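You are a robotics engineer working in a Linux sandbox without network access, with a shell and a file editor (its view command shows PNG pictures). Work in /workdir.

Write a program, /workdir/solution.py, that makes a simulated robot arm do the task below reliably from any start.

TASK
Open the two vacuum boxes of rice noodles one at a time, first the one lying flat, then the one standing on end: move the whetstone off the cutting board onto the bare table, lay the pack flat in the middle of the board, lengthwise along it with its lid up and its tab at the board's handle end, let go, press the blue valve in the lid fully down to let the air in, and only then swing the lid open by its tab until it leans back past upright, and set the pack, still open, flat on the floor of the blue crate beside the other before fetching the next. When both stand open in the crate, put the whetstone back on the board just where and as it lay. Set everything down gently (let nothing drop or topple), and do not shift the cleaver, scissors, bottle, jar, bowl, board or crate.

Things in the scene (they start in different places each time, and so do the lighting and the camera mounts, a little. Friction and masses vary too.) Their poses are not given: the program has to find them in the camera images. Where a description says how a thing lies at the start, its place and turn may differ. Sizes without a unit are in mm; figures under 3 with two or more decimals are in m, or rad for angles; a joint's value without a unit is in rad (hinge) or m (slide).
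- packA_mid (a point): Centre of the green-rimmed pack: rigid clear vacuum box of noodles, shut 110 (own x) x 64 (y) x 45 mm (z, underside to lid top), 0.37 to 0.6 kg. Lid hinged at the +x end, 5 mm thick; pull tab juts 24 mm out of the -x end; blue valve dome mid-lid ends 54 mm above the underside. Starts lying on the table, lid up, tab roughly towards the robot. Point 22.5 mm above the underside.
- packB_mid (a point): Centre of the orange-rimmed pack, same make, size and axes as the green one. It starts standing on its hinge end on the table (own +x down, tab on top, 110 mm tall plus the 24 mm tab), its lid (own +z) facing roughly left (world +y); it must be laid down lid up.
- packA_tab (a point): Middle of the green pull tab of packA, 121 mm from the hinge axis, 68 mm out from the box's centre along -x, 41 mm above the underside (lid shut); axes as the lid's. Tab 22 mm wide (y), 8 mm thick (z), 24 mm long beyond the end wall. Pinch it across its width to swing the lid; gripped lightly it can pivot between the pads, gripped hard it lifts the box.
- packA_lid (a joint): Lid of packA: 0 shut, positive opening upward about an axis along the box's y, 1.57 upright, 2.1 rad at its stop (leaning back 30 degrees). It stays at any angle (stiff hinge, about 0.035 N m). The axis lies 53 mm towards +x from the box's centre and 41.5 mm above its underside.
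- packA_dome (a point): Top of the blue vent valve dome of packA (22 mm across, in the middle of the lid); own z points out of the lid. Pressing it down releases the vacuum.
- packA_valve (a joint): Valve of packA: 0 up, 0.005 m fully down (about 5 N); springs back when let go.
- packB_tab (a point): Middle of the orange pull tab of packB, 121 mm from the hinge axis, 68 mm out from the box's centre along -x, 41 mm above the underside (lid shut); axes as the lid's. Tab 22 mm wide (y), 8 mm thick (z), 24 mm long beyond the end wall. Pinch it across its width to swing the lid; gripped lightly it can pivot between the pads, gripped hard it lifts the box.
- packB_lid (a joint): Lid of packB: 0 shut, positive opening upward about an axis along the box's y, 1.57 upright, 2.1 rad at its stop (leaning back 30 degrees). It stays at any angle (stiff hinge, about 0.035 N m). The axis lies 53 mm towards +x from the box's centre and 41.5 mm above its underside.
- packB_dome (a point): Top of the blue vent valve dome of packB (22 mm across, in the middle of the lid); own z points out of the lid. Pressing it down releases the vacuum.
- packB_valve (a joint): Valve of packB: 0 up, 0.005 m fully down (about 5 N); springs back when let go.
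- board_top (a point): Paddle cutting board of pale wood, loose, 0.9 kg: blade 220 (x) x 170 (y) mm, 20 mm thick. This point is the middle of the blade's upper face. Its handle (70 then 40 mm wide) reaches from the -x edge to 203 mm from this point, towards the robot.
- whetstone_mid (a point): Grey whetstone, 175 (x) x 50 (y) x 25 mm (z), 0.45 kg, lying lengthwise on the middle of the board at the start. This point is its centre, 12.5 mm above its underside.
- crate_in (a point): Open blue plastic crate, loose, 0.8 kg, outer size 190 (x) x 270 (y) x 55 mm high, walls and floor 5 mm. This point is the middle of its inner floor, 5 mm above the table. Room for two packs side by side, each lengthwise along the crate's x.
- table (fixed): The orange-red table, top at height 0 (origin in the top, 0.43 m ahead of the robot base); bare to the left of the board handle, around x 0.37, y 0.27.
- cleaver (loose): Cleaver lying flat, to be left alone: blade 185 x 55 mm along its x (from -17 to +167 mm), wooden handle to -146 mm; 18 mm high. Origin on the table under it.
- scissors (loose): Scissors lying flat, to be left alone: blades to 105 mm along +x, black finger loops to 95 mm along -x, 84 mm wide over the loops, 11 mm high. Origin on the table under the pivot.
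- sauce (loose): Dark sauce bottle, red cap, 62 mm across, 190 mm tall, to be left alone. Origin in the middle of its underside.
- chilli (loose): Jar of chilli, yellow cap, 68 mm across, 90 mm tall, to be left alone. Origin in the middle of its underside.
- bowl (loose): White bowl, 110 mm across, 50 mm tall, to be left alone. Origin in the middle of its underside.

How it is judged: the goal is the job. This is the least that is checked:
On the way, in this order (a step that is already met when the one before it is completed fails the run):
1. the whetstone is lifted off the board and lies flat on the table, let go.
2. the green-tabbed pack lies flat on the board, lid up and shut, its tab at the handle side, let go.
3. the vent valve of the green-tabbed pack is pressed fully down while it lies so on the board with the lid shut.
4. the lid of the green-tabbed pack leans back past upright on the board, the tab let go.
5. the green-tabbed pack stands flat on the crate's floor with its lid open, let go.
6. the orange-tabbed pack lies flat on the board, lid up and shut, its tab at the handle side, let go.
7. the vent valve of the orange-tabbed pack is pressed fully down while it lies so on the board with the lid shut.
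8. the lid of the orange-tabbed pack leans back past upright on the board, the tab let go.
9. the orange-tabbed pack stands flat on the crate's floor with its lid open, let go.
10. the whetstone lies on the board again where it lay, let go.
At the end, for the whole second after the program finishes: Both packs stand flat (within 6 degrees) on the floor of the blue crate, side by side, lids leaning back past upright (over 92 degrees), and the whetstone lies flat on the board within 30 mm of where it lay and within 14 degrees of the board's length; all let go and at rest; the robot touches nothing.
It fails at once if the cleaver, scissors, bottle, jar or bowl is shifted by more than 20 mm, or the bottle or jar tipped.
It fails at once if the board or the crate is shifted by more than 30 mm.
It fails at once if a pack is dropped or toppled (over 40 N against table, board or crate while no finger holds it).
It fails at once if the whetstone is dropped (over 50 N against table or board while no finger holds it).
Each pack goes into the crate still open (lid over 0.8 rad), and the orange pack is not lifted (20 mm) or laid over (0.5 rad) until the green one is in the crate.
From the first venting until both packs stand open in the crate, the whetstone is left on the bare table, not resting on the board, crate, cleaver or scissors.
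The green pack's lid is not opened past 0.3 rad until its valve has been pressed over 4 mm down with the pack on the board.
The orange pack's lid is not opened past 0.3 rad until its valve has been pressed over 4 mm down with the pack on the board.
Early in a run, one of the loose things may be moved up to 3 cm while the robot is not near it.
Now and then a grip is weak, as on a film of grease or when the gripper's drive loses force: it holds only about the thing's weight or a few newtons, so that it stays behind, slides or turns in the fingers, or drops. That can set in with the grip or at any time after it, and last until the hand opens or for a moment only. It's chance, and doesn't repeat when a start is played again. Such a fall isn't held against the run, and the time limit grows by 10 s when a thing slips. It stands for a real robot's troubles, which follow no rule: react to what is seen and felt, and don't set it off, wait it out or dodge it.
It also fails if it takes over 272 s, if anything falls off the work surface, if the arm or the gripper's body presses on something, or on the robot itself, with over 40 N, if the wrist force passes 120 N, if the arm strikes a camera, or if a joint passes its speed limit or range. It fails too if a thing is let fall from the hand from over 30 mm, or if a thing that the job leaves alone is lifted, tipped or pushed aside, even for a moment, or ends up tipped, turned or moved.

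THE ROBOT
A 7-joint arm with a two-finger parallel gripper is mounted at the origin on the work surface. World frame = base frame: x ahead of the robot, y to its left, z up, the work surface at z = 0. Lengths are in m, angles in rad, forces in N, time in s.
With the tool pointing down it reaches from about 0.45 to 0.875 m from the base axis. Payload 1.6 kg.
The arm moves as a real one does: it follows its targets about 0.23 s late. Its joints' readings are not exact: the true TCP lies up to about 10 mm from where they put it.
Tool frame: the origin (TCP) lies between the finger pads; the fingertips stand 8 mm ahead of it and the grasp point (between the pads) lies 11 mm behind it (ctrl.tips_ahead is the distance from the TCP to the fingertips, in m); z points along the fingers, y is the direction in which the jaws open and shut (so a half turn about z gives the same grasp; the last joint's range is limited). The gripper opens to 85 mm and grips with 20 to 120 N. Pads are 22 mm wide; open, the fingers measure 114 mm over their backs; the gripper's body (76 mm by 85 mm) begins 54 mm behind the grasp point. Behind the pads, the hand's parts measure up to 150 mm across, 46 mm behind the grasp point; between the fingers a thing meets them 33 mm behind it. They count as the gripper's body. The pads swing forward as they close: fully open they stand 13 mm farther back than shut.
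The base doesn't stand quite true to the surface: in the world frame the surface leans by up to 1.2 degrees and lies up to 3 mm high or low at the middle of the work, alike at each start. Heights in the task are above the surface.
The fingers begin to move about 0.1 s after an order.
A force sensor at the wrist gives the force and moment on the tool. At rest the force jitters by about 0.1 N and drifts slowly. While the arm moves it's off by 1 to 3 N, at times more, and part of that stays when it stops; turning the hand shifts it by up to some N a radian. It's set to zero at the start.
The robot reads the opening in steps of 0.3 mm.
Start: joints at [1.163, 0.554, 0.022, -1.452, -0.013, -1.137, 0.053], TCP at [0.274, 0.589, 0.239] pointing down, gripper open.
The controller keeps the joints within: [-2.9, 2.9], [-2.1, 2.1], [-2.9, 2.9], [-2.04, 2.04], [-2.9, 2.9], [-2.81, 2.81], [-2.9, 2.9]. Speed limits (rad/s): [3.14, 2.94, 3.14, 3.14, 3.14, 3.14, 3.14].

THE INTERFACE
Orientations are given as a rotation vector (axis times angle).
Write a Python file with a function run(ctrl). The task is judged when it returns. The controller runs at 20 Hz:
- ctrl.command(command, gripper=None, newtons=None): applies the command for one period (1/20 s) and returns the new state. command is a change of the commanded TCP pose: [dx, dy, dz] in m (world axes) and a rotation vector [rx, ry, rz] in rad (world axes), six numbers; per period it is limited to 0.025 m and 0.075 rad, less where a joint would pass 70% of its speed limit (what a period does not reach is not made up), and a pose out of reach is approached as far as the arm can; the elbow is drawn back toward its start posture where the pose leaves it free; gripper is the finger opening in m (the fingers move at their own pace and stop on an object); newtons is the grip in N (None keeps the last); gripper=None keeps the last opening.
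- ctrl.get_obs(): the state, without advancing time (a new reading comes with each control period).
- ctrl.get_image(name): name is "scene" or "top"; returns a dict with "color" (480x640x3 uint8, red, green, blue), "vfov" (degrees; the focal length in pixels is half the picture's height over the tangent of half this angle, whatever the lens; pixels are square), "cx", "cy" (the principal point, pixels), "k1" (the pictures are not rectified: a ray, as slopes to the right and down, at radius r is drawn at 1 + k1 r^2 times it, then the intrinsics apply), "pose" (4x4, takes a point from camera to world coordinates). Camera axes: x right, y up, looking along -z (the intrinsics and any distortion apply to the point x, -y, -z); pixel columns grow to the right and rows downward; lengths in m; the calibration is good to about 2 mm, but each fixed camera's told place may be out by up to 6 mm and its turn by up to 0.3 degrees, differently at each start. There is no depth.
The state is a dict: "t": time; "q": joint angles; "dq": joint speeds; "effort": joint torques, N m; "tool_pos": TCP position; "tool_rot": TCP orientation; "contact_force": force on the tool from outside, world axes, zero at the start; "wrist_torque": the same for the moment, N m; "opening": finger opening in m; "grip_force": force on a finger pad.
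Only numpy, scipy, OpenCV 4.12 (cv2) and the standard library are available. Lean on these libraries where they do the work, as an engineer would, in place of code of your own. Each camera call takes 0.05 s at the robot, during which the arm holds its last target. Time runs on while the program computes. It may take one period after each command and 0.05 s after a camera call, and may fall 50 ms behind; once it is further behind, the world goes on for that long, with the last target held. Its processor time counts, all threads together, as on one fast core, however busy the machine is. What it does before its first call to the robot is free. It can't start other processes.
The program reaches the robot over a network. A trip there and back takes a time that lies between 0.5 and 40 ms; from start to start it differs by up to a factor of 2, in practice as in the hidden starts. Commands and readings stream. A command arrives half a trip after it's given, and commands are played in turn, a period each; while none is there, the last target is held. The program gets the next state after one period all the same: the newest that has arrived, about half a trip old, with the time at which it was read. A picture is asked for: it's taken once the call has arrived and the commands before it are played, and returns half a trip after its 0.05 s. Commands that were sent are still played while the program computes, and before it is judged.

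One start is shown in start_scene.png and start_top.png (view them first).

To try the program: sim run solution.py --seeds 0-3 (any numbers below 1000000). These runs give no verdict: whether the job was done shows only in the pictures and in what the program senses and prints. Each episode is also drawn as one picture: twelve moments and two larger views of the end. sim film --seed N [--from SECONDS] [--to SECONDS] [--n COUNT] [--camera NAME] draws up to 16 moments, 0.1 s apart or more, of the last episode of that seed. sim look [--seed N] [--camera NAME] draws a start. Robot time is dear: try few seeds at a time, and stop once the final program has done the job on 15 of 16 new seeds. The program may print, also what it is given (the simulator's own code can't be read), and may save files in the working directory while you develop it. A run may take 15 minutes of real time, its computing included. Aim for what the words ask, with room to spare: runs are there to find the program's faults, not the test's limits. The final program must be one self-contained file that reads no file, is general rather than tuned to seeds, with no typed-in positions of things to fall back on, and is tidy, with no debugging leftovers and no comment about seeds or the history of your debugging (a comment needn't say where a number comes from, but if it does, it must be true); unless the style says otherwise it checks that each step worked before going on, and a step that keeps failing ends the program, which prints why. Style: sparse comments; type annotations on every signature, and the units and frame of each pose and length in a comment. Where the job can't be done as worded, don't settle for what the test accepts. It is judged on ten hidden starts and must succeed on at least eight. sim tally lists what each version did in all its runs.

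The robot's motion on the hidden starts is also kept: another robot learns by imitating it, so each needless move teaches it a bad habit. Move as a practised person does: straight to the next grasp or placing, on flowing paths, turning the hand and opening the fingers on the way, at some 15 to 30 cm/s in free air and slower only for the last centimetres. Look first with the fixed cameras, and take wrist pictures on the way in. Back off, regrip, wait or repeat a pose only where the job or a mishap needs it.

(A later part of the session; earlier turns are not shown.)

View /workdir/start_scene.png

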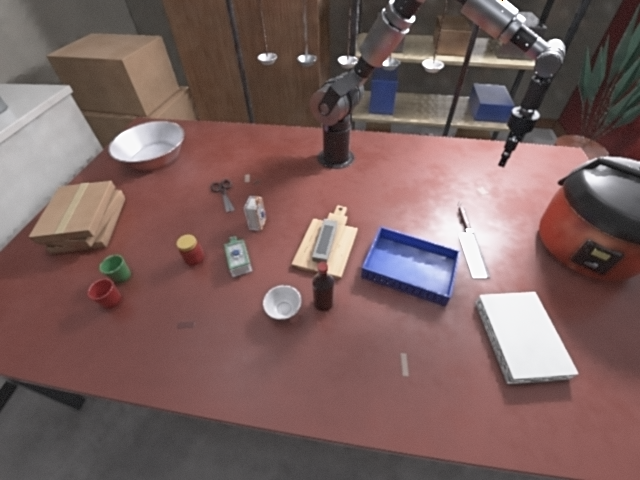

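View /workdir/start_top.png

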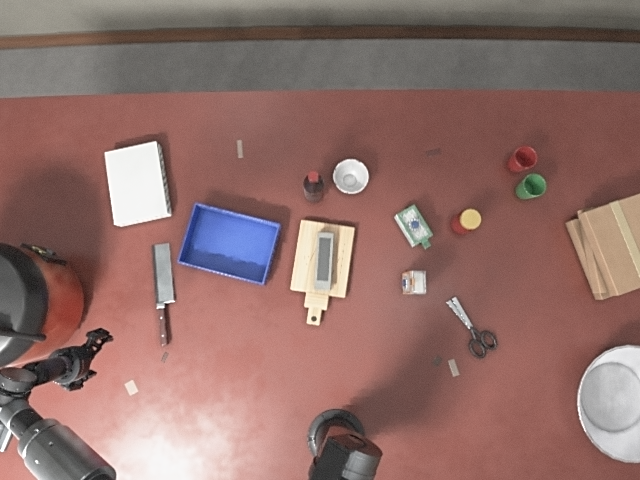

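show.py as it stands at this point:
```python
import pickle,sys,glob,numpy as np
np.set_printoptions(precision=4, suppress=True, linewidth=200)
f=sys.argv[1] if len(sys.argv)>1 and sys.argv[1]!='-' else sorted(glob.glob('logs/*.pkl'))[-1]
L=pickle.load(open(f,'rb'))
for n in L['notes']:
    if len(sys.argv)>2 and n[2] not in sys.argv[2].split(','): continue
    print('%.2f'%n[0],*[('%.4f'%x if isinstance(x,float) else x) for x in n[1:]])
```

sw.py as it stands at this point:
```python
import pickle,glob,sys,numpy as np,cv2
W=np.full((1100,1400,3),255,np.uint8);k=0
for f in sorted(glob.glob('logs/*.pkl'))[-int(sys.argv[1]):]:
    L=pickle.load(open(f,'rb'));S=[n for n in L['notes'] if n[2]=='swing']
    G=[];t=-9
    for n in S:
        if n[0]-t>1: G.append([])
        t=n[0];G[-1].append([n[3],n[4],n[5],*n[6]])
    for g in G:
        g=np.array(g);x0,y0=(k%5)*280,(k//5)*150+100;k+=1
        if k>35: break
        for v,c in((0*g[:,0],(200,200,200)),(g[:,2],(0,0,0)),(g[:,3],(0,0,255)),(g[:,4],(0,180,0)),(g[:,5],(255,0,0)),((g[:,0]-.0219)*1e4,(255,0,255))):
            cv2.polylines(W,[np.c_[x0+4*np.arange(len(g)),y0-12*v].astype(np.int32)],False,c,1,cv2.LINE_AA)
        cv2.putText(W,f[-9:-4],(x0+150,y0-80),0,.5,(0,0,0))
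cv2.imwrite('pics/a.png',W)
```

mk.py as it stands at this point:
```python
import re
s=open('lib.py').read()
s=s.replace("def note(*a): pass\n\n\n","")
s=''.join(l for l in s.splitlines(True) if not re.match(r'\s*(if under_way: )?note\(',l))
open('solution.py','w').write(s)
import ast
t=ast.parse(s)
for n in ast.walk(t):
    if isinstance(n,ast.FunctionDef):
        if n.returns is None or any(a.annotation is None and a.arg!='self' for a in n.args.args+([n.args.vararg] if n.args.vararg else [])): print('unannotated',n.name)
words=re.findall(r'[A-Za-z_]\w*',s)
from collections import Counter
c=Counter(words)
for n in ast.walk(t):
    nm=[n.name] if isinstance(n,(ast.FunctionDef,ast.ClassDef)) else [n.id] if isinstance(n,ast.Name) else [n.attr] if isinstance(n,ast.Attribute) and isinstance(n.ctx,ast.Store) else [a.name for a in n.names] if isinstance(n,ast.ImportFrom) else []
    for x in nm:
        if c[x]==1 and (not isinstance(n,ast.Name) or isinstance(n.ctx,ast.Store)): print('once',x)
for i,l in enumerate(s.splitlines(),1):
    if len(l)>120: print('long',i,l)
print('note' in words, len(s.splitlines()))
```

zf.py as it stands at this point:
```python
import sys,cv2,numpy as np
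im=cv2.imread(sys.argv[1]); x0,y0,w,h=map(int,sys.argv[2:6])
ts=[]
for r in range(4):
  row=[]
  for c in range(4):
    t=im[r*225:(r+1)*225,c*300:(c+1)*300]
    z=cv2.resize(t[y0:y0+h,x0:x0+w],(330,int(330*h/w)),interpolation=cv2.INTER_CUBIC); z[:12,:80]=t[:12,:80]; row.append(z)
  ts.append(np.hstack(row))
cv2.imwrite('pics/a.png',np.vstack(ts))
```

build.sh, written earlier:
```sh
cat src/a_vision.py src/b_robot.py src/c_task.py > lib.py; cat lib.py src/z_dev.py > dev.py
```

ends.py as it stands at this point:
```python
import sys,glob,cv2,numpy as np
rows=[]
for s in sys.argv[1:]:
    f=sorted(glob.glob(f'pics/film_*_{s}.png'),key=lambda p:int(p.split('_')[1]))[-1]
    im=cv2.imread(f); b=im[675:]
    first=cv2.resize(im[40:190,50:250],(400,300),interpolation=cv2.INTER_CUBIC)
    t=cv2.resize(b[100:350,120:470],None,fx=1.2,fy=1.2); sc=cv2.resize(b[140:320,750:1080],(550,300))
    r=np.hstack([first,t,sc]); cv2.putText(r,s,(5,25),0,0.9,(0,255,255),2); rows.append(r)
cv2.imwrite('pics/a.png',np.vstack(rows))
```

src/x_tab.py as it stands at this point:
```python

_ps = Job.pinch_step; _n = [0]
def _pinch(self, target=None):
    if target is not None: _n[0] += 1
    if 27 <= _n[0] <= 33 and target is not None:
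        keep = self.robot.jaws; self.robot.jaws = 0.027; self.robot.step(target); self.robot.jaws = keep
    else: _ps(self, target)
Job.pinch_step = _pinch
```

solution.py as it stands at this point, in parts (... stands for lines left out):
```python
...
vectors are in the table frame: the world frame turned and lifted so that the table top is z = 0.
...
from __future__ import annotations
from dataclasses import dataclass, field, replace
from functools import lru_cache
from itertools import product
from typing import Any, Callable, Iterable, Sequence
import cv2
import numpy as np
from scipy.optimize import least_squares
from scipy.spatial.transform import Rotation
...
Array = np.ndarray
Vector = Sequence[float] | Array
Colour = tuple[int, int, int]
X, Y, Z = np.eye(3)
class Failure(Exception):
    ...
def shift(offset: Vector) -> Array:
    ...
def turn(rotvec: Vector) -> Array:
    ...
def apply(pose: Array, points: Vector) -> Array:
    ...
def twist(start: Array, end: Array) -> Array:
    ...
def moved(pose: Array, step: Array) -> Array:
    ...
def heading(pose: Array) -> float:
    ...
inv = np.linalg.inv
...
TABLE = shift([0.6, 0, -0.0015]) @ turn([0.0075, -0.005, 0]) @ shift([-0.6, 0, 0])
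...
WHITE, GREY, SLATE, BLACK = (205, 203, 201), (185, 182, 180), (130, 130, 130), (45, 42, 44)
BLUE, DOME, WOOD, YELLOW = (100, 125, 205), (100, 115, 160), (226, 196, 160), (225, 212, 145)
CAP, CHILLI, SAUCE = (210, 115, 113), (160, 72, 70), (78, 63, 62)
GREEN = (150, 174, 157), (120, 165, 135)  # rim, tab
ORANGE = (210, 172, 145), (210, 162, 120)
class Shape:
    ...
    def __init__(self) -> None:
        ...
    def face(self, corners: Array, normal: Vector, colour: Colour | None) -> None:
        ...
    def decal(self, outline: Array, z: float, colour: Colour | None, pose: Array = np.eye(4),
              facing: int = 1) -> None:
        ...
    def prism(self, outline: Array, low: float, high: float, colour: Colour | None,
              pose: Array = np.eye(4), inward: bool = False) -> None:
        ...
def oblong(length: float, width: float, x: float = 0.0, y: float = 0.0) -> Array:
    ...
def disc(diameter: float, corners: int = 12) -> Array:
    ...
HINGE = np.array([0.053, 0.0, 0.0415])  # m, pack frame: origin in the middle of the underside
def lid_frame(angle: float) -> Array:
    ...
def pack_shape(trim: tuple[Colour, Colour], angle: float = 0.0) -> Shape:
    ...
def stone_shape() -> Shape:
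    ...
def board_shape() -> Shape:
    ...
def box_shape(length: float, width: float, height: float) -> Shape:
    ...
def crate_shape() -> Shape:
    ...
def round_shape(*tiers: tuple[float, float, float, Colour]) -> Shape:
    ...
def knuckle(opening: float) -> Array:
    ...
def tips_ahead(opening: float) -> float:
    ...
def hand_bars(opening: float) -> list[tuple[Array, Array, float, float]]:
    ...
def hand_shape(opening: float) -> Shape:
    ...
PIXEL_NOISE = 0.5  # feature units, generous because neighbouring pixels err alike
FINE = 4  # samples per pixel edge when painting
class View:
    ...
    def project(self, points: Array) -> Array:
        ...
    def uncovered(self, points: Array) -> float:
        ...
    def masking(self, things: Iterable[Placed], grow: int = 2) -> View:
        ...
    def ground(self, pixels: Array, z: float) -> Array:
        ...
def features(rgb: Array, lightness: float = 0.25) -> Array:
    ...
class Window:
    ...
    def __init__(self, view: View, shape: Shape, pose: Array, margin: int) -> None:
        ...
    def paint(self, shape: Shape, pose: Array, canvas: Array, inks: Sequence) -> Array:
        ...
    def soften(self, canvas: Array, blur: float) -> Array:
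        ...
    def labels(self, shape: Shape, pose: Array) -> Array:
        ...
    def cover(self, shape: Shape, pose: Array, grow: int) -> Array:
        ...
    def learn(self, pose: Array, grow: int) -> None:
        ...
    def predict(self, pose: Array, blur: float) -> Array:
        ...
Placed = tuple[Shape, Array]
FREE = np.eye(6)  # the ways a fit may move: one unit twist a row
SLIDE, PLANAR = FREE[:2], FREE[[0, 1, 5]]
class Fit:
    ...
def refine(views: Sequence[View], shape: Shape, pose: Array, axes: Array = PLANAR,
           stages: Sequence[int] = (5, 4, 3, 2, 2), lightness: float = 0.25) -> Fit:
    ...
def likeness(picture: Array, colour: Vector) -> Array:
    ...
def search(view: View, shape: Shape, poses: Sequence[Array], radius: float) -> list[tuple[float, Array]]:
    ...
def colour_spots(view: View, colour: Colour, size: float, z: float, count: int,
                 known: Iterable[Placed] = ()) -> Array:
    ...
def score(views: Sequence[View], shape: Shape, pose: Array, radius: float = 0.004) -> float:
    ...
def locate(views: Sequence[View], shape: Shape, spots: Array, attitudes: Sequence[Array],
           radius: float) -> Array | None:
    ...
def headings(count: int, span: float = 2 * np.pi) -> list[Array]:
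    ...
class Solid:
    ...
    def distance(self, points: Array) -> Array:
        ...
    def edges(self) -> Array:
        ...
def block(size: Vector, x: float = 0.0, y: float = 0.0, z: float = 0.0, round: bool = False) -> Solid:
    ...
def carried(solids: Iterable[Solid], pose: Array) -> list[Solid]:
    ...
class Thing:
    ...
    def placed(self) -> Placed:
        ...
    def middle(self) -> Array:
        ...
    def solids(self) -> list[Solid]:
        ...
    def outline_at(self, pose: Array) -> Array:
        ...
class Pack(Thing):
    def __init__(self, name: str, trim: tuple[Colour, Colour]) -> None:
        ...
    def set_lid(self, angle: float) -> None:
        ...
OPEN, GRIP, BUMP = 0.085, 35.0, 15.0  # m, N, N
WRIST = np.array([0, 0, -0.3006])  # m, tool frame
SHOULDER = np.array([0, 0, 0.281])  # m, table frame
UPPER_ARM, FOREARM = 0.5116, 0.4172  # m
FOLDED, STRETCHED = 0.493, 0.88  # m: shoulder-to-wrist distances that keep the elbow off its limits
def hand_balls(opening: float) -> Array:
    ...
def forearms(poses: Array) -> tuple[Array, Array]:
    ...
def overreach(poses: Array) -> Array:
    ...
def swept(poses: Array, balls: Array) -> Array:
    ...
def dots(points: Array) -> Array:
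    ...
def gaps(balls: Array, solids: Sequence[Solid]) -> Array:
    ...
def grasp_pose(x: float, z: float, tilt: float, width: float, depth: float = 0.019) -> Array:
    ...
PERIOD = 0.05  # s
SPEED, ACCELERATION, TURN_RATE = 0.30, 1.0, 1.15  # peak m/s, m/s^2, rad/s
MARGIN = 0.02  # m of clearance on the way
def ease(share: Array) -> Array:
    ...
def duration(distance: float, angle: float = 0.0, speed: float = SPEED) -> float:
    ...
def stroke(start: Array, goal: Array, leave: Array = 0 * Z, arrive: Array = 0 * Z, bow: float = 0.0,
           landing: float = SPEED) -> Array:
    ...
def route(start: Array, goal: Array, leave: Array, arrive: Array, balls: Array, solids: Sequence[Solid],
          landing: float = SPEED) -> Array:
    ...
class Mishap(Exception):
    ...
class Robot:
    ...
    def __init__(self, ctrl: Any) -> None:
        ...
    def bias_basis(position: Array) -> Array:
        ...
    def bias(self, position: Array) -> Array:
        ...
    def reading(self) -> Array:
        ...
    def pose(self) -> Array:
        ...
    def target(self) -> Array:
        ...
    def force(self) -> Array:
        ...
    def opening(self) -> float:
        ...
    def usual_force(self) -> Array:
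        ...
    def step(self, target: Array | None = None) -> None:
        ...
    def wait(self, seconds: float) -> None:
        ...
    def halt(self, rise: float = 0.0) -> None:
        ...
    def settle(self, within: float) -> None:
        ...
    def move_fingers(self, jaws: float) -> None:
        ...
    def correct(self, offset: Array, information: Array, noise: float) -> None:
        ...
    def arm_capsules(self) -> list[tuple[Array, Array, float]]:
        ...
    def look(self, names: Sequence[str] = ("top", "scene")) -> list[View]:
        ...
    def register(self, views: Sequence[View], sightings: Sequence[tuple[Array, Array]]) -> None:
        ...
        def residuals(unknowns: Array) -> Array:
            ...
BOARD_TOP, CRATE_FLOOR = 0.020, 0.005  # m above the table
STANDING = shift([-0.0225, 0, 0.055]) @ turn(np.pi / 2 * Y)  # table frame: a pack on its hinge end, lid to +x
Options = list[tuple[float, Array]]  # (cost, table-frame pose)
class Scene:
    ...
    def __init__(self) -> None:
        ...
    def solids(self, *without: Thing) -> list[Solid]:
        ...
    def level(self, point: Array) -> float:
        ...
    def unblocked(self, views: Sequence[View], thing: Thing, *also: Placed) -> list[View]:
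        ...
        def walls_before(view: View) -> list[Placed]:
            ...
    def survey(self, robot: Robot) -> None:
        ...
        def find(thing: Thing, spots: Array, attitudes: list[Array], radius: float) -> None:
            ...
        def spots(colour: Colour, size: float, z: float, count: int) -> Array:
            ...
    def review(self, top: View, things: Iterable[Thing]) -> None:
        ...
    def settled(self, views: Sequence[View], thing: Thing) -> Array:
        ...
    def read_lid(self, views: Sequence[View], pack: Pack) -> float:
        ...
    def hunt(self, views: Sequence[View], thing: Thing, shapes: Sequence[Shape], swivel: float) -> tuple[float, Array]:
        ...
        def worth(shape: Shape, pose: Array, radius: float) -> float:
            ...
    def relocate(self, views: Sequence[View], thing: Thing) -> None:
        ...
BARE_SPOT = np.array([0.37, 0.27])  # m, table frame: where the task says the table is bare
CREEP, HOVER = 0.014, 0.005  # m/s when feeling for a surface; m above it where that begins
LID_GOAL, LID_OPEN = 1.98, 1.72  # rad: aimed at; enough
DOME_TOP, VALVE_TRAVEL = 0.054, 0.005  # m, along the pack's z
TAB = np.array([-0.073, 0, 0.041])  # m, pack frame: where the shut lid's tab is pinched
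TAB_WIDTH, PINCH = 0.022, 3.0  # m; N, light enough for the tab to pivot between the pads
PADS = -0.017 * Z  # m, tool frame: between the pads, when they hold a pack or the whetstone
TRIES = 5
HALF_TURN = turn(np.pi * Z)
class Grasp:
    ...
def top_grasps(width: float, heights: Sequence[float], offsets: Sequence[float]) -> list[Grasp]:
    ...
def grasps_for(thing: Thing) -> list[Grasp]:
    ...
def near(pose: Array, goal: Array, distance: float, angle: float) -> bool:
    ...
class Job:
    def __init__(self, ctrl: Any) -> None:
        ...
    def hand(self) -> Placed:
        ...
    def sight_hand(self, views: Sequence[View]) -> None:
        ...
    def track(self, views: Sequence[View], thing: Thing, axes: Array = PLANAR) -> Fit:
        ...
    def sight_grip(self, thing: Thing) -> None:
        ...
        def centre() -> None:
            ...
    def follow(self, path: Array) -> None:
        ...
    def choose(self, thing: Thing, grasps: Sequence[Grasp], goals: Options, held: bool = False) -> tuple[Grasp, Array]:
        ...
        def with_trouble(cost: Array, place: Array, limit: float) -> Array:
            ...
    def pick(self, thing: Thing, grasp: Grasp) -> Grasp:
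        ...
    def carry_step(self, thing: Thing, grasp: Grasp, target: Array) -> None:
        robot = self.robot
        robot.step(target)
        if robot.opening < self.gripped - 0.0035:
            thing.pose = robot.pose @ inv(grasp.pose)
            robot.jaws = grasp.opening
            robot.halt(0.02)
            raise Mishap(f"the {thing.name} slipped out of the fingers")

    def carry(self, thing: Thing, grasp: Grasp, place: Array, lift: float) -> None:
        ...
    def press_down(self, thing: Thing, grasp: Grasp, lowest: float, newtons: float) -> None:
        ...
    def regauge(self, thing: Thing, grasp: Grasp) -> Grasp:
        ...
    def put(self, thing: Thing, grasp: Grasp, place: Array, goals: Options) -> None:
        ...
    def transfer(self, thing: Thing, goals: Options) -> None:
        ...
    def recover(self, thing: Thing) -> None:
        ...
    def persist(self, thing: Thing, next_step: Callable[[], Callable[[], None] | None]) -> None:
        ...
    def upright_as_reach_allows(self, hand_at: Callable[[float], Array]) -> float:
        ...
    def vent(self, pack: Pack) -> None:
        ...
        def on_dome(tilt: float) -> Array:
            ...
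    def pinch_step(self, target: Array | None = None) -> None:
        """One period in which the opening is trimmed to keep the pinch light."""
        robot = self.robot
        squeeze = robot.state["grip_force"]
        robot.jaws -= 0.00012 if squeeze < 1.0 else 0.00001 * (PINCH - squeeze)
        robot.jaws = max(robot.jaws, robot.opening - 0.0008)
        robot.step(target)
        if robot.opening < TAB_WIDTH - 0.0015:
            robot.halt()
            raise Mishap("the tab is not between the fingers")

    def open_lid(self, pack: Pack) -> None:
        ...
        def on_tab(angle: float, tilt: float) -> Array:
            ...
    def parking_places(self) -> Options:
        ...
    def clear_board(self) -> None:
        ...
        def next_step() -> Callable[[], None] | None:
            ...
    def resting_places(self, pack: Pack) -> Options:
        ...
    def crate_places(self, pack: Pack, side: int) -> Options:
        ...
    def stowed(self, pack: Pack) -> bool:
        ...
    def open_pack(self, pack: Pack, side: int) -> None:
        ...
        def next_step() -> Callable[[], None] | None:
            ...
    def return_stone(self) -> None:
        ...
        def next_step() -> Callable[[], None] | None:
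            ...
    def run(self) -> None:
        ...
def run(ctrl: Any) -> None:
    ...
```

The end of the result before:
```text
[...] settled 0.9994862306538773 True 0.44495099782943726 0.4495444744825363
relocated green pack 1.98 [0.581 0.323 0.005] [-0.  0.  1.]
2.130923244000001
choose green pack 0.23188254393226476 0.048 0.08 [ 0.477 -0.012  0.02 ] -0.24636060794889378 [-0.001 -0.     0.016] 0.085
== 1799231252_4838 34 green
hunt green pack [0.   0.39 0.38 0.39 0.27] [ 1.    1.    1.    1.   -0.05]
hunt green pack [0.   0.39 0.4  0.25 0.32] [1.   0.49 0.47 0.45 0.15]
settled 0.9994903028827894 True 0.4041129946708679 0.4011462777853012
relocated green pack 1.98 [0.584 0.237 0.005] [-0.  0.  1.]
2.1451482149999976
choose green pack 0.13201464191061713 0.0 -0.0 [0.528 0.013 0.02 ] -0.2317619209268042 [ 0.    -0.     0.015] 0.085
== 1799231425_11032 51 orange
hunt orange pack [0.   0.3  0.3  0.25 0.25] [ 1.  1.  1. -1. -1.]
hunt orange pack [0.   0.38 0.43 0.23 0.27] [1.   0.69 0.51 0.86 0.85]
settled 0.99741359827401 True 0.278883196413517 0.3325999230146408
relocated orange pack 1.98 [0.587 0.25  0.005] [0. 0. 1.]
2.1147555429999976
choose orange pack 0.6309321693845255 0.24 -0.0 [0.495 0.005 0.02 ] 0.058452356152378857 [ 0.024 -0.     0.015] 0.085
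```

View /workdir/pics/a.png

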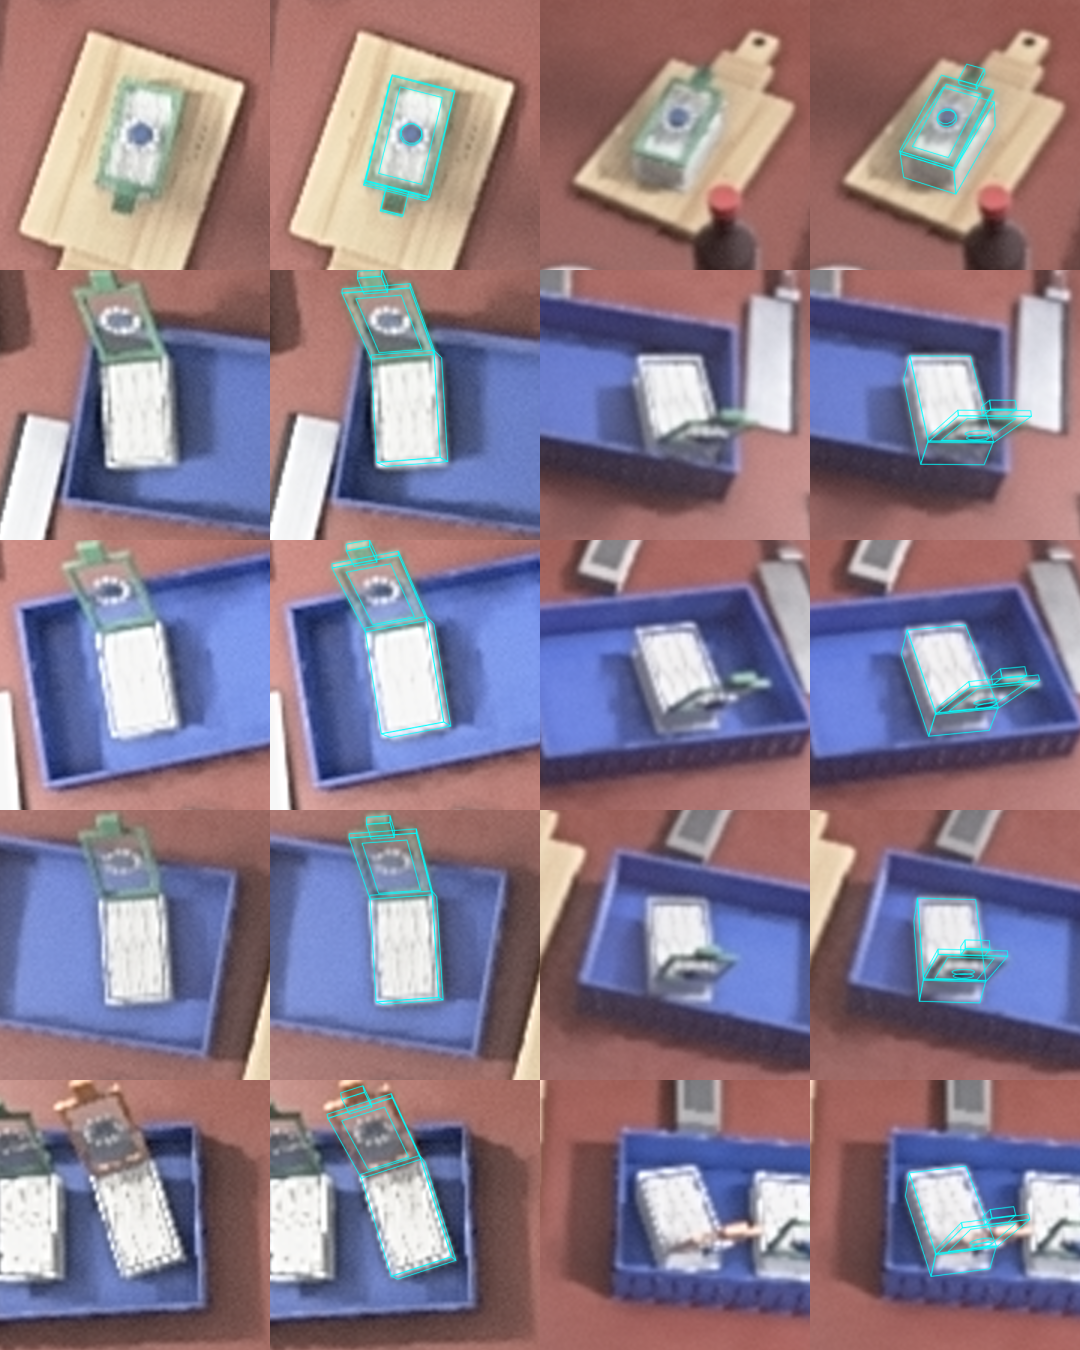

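```bash
cd /workdir && sed -i 's/self.robot.jaws = keep$/self.robot.jaws = keep; return self.robot.state["grip_force"]/; s/else: _ps/else: return _ps/' src/x_tab.py; cat lib.py src/x_tab.py src/z_dev.py > inj.py; sim run inj.py --seeds 104; python3 show.py - lid,fit_lid,hunt,mishap,choose,relocated | cut -c1-200; python3 sw.py 1; python3 -c "
import cv2;cv2.imwrite('pics/b.png',cv2.resize(cv2.imread('pics/a.png')[:180,:860],None,fx=1.6,fy=1.6))"; python3 ends.py 104
```

View /workdir/pics/b.png

View /workdir/pics/a.png

```text
seed 104: ran (77.13 s, 4.3 s of it while the program computed)
  peaks (forces smoothed over 0.04 s; joint_speed as a share of its limit): {'wrist_N': 29.03, 'joint_speed': 0.45}
  printed:
    Looking again: the tab slipped out of the fingers.
    log /workdir/logs/1799232779_25262.pkl t 75.725
seed 104 drawn, picture: /workdir/pics/film_47_104.png
1 run
0.00 2 choose whetstone 0.1603 0.0960 0.1600 [0.37 0.29 0.  ] -0.3000 [-0.0022 -0.      0.0157] 0.0850
9.03 7 choose green pack 0.1755 0.0000 -0.0000 [ 0.534  -0.0193  0.02  ] -0.3299 [ 0.     -0.      0.0149] 0.0850
22.94 14 mishap the tab slipped out of the fingers
26.15 18 lid green pack 1.2000 [0.46 0.43 0.42 0.39 0.38 0.4  0.44 0.5  0.58 0.61 0.45 0.38 0.31 0.27 0.11 0.02]
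26.15 18 lid green pack 1.2000 [0.65 0.43 0.42 0.39 0.35 0.36 0.42 0.48 0.58 0.62 0.48 0.43 0.34 0.3  0.19 0.05]
26.15 18 fit_lid [1.   1.05 1.1  1.15 1.2  1.25 1.3  1.35 1.4 ] [0.1682 0.1502 0.1414 0.1442 0.1646 0.1835 0.1985 0.2023 0.201 ]
26.15 18 hunt green pack [0.   0.62 0.62 0.45 0.51] [1.   1.   1.   0.97 0.95]
26.15 18 hunt green pack [0.   0.54 0.54 0.47 0.49] [1.   0.69 0.69 0.89 0.8 ]
32.55 18 choose green pack 0.1021 0.0000 -0.0000 [0.6529 0.3497 0.005 ] -0.1747 [ 0.     -0.      0.0149] 0.0850
34.85 20 lid green pack 1.9800 [0.35 0.1  0.09 0.08 0.08 0.08 0.08 0.08 0.08 0.09 0.09 0.1  0.11 0.2  0.32 0.22]
39.25 22 lid green pack 1.9800 [0.45 0.1  0.09 0.08 0.08 0.09 0.1  0.11 0.1  0.12 0.18 0.16 0.12 0.22 0.41 0.28]
39.25 22 choose orange pack 1.6427 0.0000 -0.8000 [ 0.534  -0.0193  0.02  ] 1.1701 [-0.0238 -0.      0.0171] 0.0850
48.27 27 choose orange pack 0.6000 0.0000 -0.0000 [ 0.534  -0.0193  0.02  ] -0.3299 [ 0.     -0.      0.0149] 0.0850
61.33 33 choose orange pack 0.2262 0.0000 -0.0000 [0.6348 0.2473 0.005 ] -0.1747 [ 0.     -0.      0.0149] 0.0850
63.58 35 lid orange pack 1.9800 [0.31 0.05 0.05 0.04 0.04 0.04 0.04 0.04 0.04 0.05 0.05 0.05 0.06 0.16 0.28 0.12]
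67.47 37 lid orange pack 1.9800 [0.35 0.07 0.06 0.06 0.06 0.07 0.08 0.08 0.07 0.07 0.08 0.09 0.08 0.17 0.34 0.22]
67.47 37 choose whetstone 0.1154 0.0960 0.1600 [ 0.5326 -0.012   0.02  ] -0.3485 [-0.0022 -0.      0.0157] 0.0850
```

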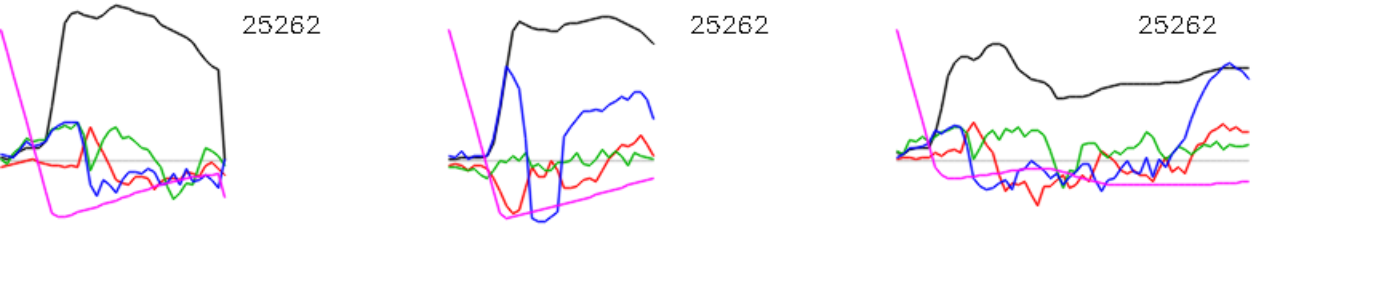

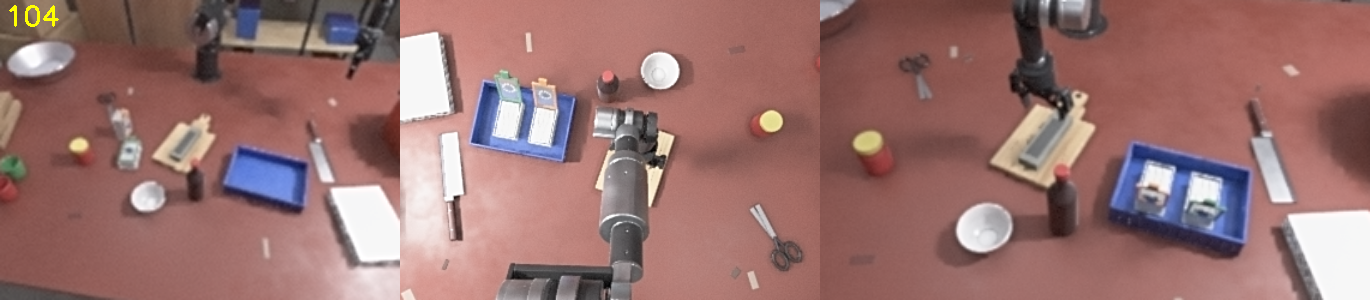

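```bash
cd /workdir && python3 - <<'EOF'
f='src/c_task.py';s=open(f).read()
a=s[s.index("        squeeze = robot.state[\"grip_force\"]\n        gain"):s.index("        robot.step(target)\n        note('swing'")]
s=s.replace(a,"""        # N on a pad to m of closing: slow to ease off, because the fingers lag.
        robot.jaws -= np.interp(robot.state["grip_force"], (0.9, 1.2, PINCH, 6, 9), (1e-4, 3.5e-5, 0, -6e-6, -3e-5))
""")
open(f,'w').write(s)
EOF
sh build.sh; python3 mk.py; sim run solution.py --seeds 200-203 && python3 ends.py 200 201 202 203
```

View /workdir/pics/a.png

```text
once annotations
False 1516
seed 200: ran (67.43 s, 2.02 s of it while the program computed)
  peaks (forces smoothed over 0.04 s; joint_speed as a share of its limit): {'wrist_N': 32.29, 'joint_speed': 0.45}
seed 201: ran (68.34 s, 1.86 s of it while the program computed)
  peaks (forces smoothed over 0.04 s; joint_speed as a share of its limit): {'wrist_N': 34.11, 'joint_speed': 0.46}
seed 202: ran (69.56 s, 1.86 s of it while the program computed)
  peaks (forces smoothed over 0.04 s; joint_speed as a share of its limit): {'wrist_N': 30.04, 'joint_speed': 0.49}
seed 203: ran (68.66 s, 1.91 s of it while the program computed)
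  peaks (forces smoothed over 0.04 s; joint_speed as a share of its limit): {'wrist_N': 31.42, 'joint_speed': 0.45}
seed 200 drawn, picture: /workdir/pics/film_51_200.png
seed 201 drawn, picture: /workdir/pics/film_51_201.png
seed 202 drawn, picture: /workdir/pics/film_51_202.png
seed 203 drawn, picture: /workdir/pics/film_51_203.png
4 run
```

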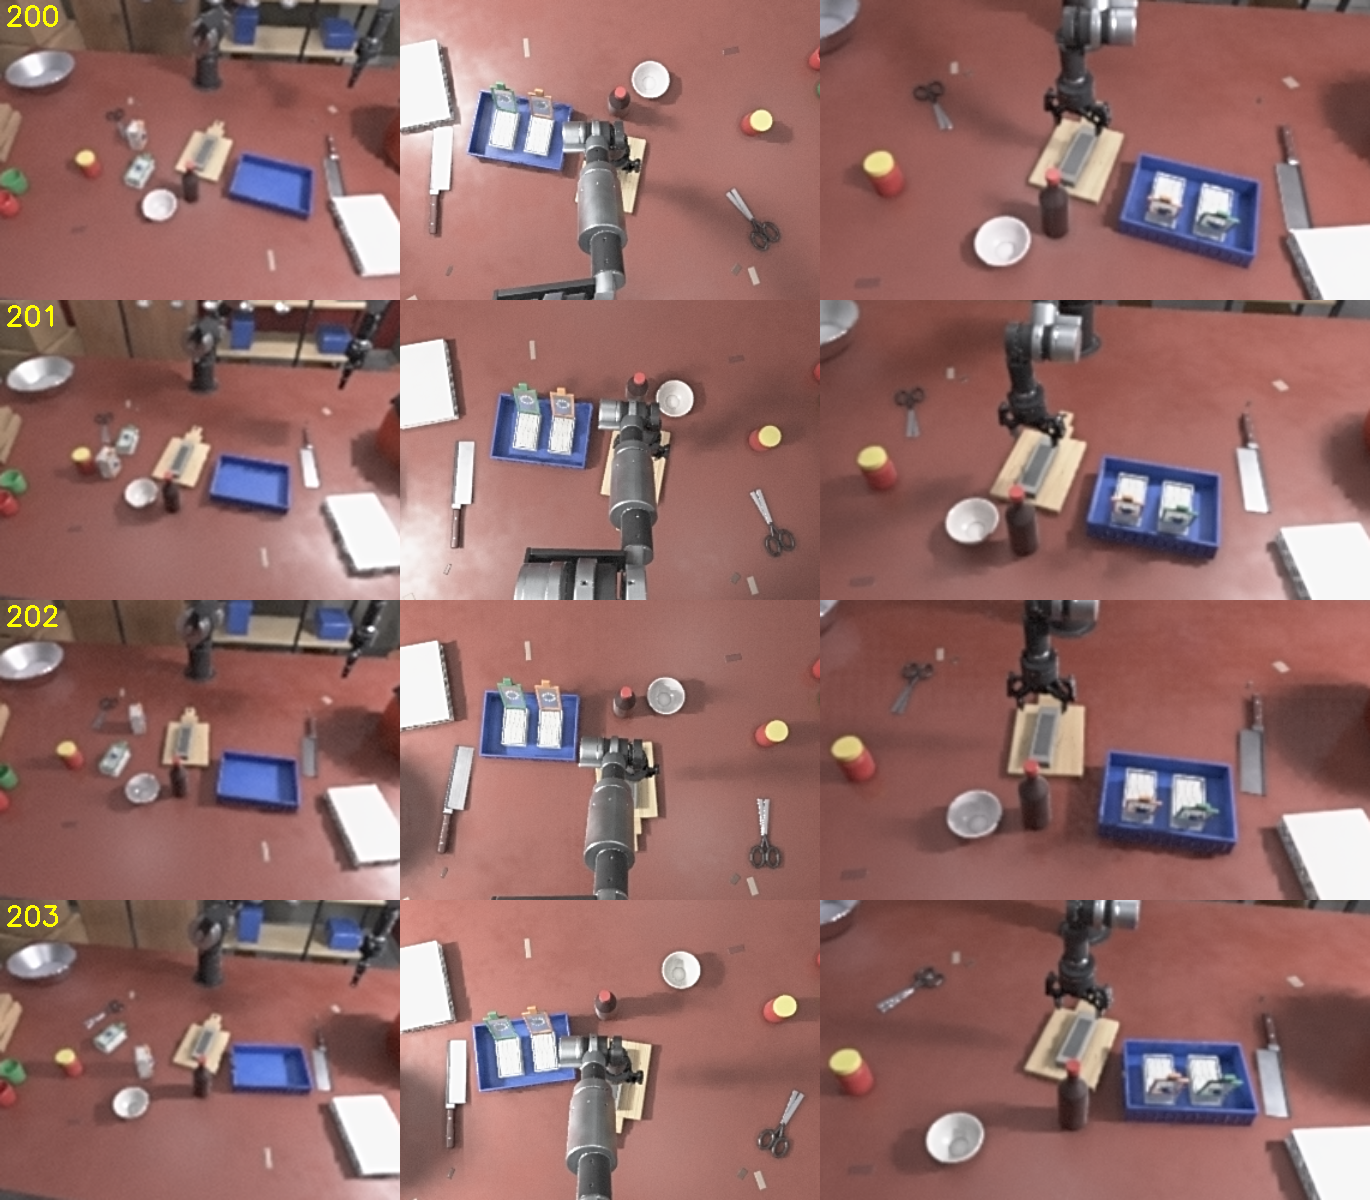

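```bash
cd /workdir && p=$(sim film --seed 201 --from 18.5 --to 26 --n 16 --camera scene | awk '{print $2}'); python3 zf.py $p 108 72 66 58; cp pics/a.png pics/b.png; sim run solution.py --seeds 204-207 && python3 ends.py 204 205 206 207
```

View /workdir/pics/b.png

View /workdir/pics/a.png

```text
seed 204: ran (69.03 s, 2.23 s of it while the program computed)
  peaks (forces smoothed over 0.04 s; joint_speed as a share of its limit): {'wrist_N': 27.91, 'joint_speed': 0.46}
seed 205: ran (67.98 s, 1.92 s of it while the program computed)
  peaks (forces smoothed over 0.04 s; joint_speed as a share of its limit): {'wrist_N': 33.75, 'joint_speed': 0.45}
seed 206: ran (67.0 s, 1.95 s of it while the program computed)
  peaks (forces smoothed over 0.04 s; joint_speed as a share of its limit): {'wrist_N': 30.35, 'joint_speed': 0.45}
seed 207: ran (68.15 s, 1.8 s of it while the program computed)
  peaks (forces smoothed over 0.04 s; joint_speed as a share of its limit): {'wrist_N': 31.93, 'joint_speed': 0.44}
seed 204 drawn, picture: /workdir/pics/film_55_204.png
seed 205 drawn, picture: /workdir/pics/film_55_205.png
seed 206 drawn, picture: /workdir/pics/film_55_206.png
seed 207 drawn, picture: /workdir/pics/film_55_207.png
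4 run
```

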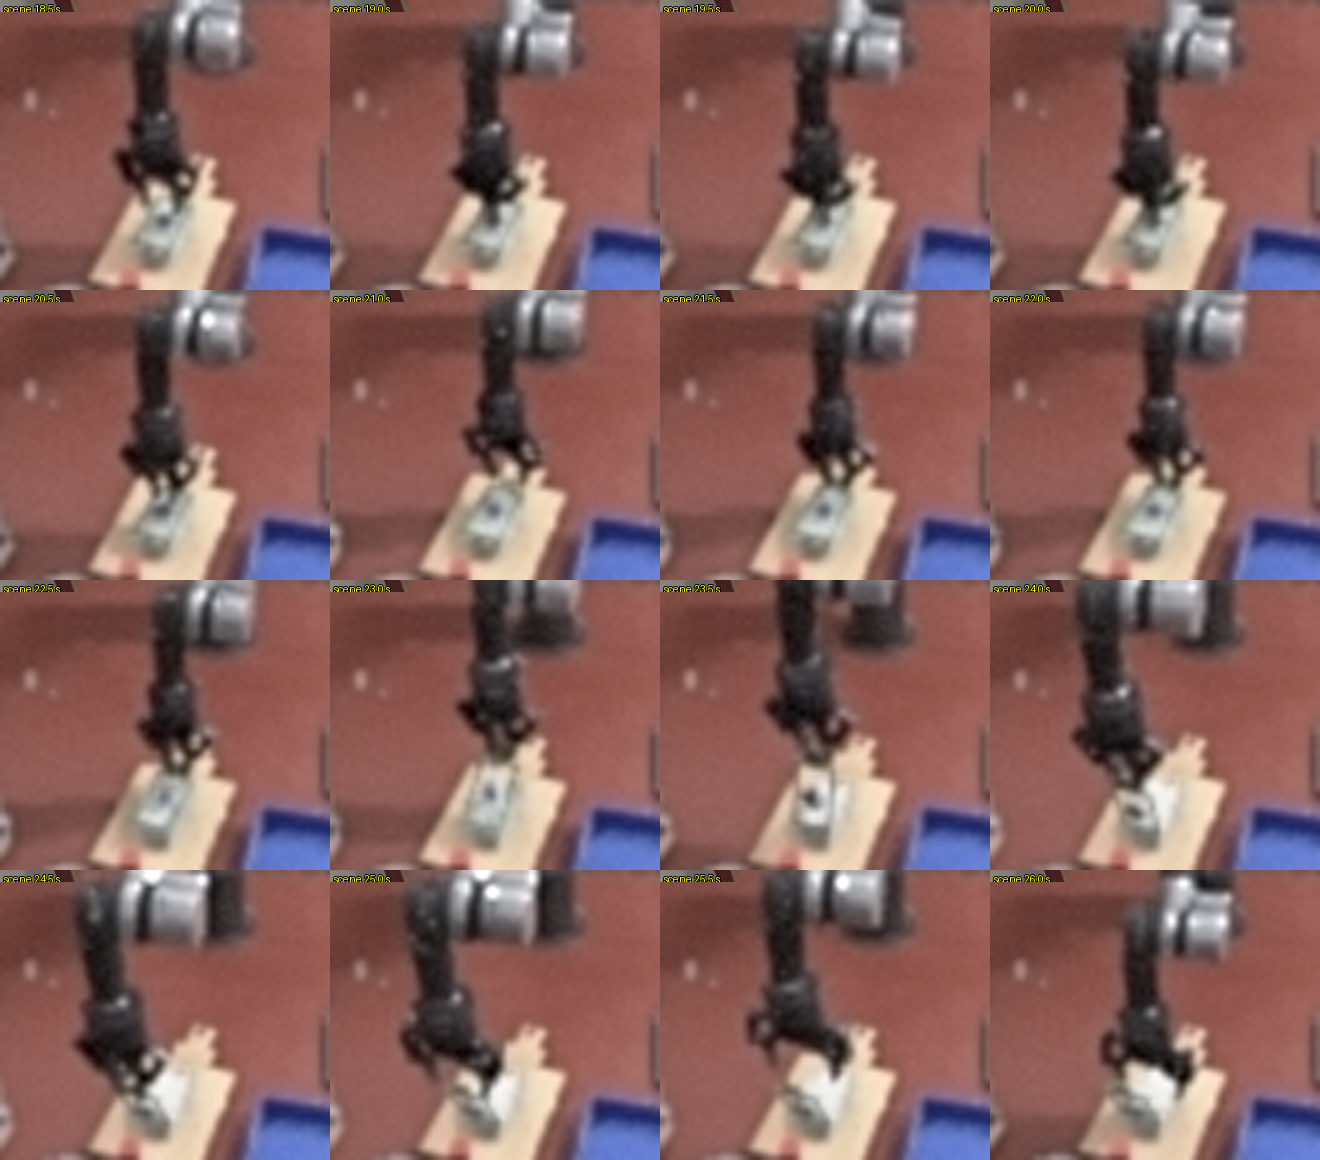

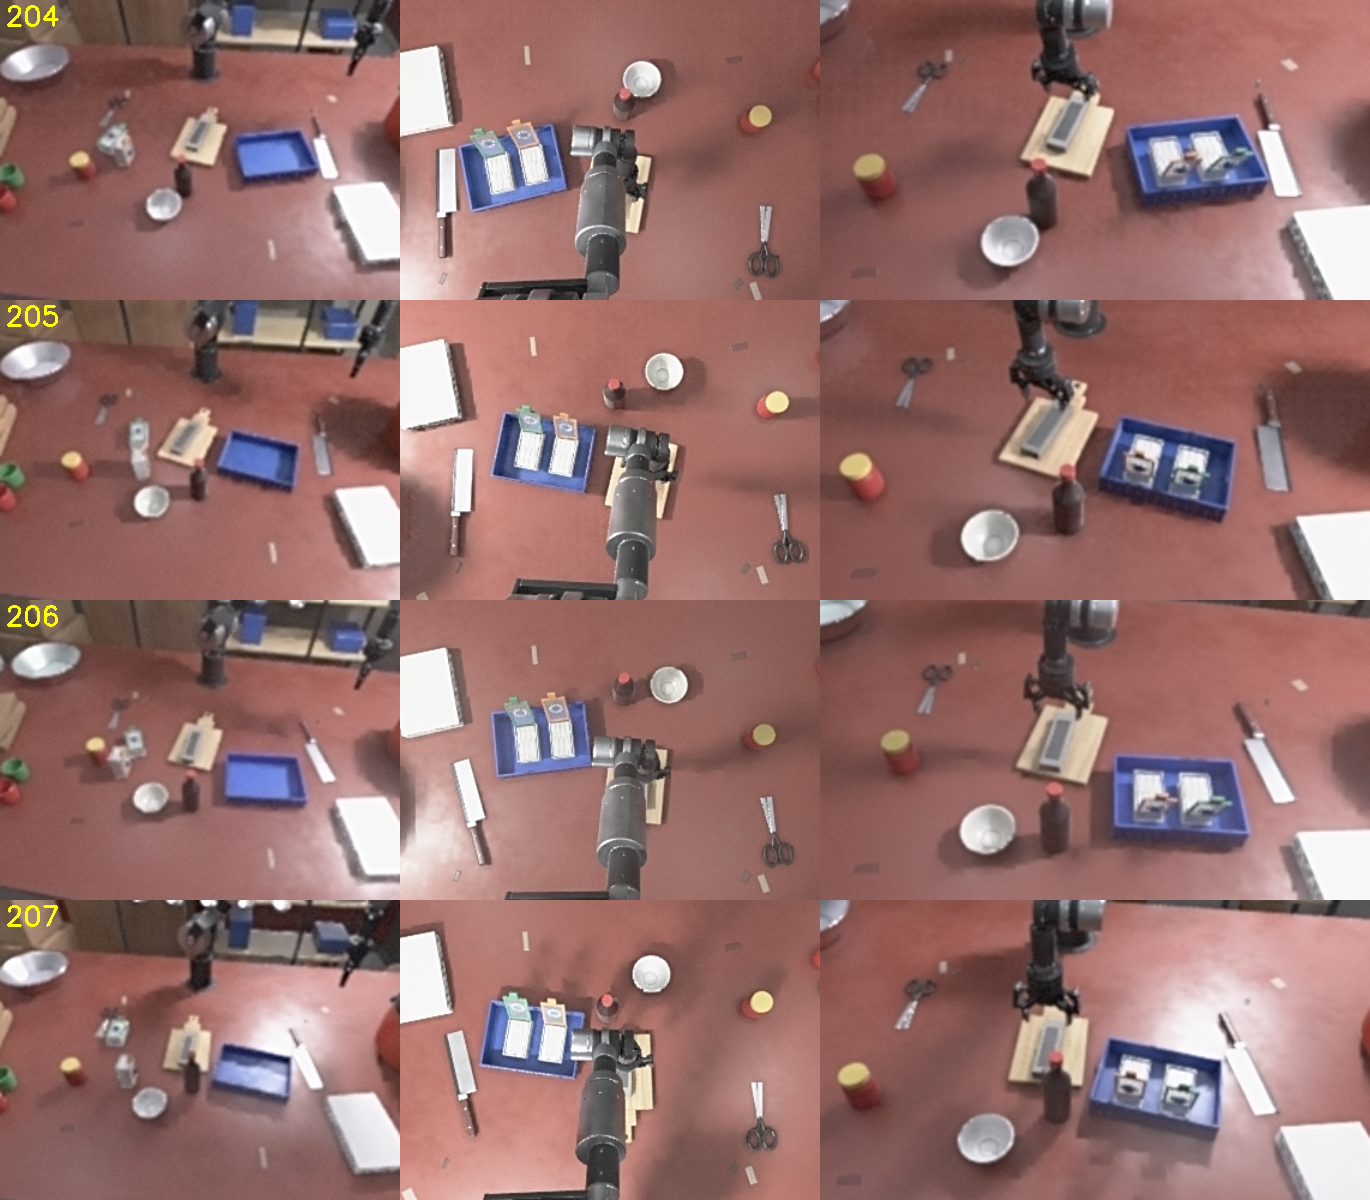

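```bash
cd /workdir && sim run solution.py --seeds 208-211 && python3 ends.py 208 209 210 211
```

View /workdir/pics/a.png

```text
seed 208: ran (70.12 s, 2.07 s of it while the program computed)
  peaks (forces smoothed over 0.04 s; joint_speed as a share of its limit): {'wrist_N': 30.6, 'joint_speed': 0.45}
seed 209: ran (74.92 s, 3.09 s of it while the program computed)
  peaks (forces smoothed over 0.04 s; joint_speed as a share of its limit): {'wrist_N': 28.45, 'joint_speed': 0.38}
  printed:
    Looking again: the orange pack shifted in the fingers.
seed 210: ran (67.53 s, 2.1 s of it while the program computed)
  peaks (forces smoothed over 0.04 s; joint_speed as a share of its limit): {'wrist_N': 32.28, 'joint_speed': 0.46}
seed 211: ran (1.81 s, 0.36 s of it while the program computed)
  peaks (forces smoothed over 0.04 s; joint_speed as a share of its limit): {'wrist_N': 0.02, 'joint_speed': 0.0}
  printed:
    Stopped: the orange pack is not to be seen.
seed 208 drawn, picture: /workdir/pics/film_59_208.png
seed 209 drawn, picture: /workdir/pics/film_59_209.png
seed 210 drawn, picture: /workdir/pics/film_59_210.png
4 run
Traceback (most recent call last):
  File "/workdir/ends.py", line 4, in <module>
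    f=sorted(glob.glob(f'pics/film_*_{s}.png'),key=lambda p:int(p.split('_')[1]))[-1]
      ~~~~~~~~~~~~~~~~~~~~~~~~~~~~~~~~~~~~~~~~~~~~~~~~~~~~~~~~~~~~~~~~~~~~~~~~~~~^^^^
IndexError: list index out of range
```

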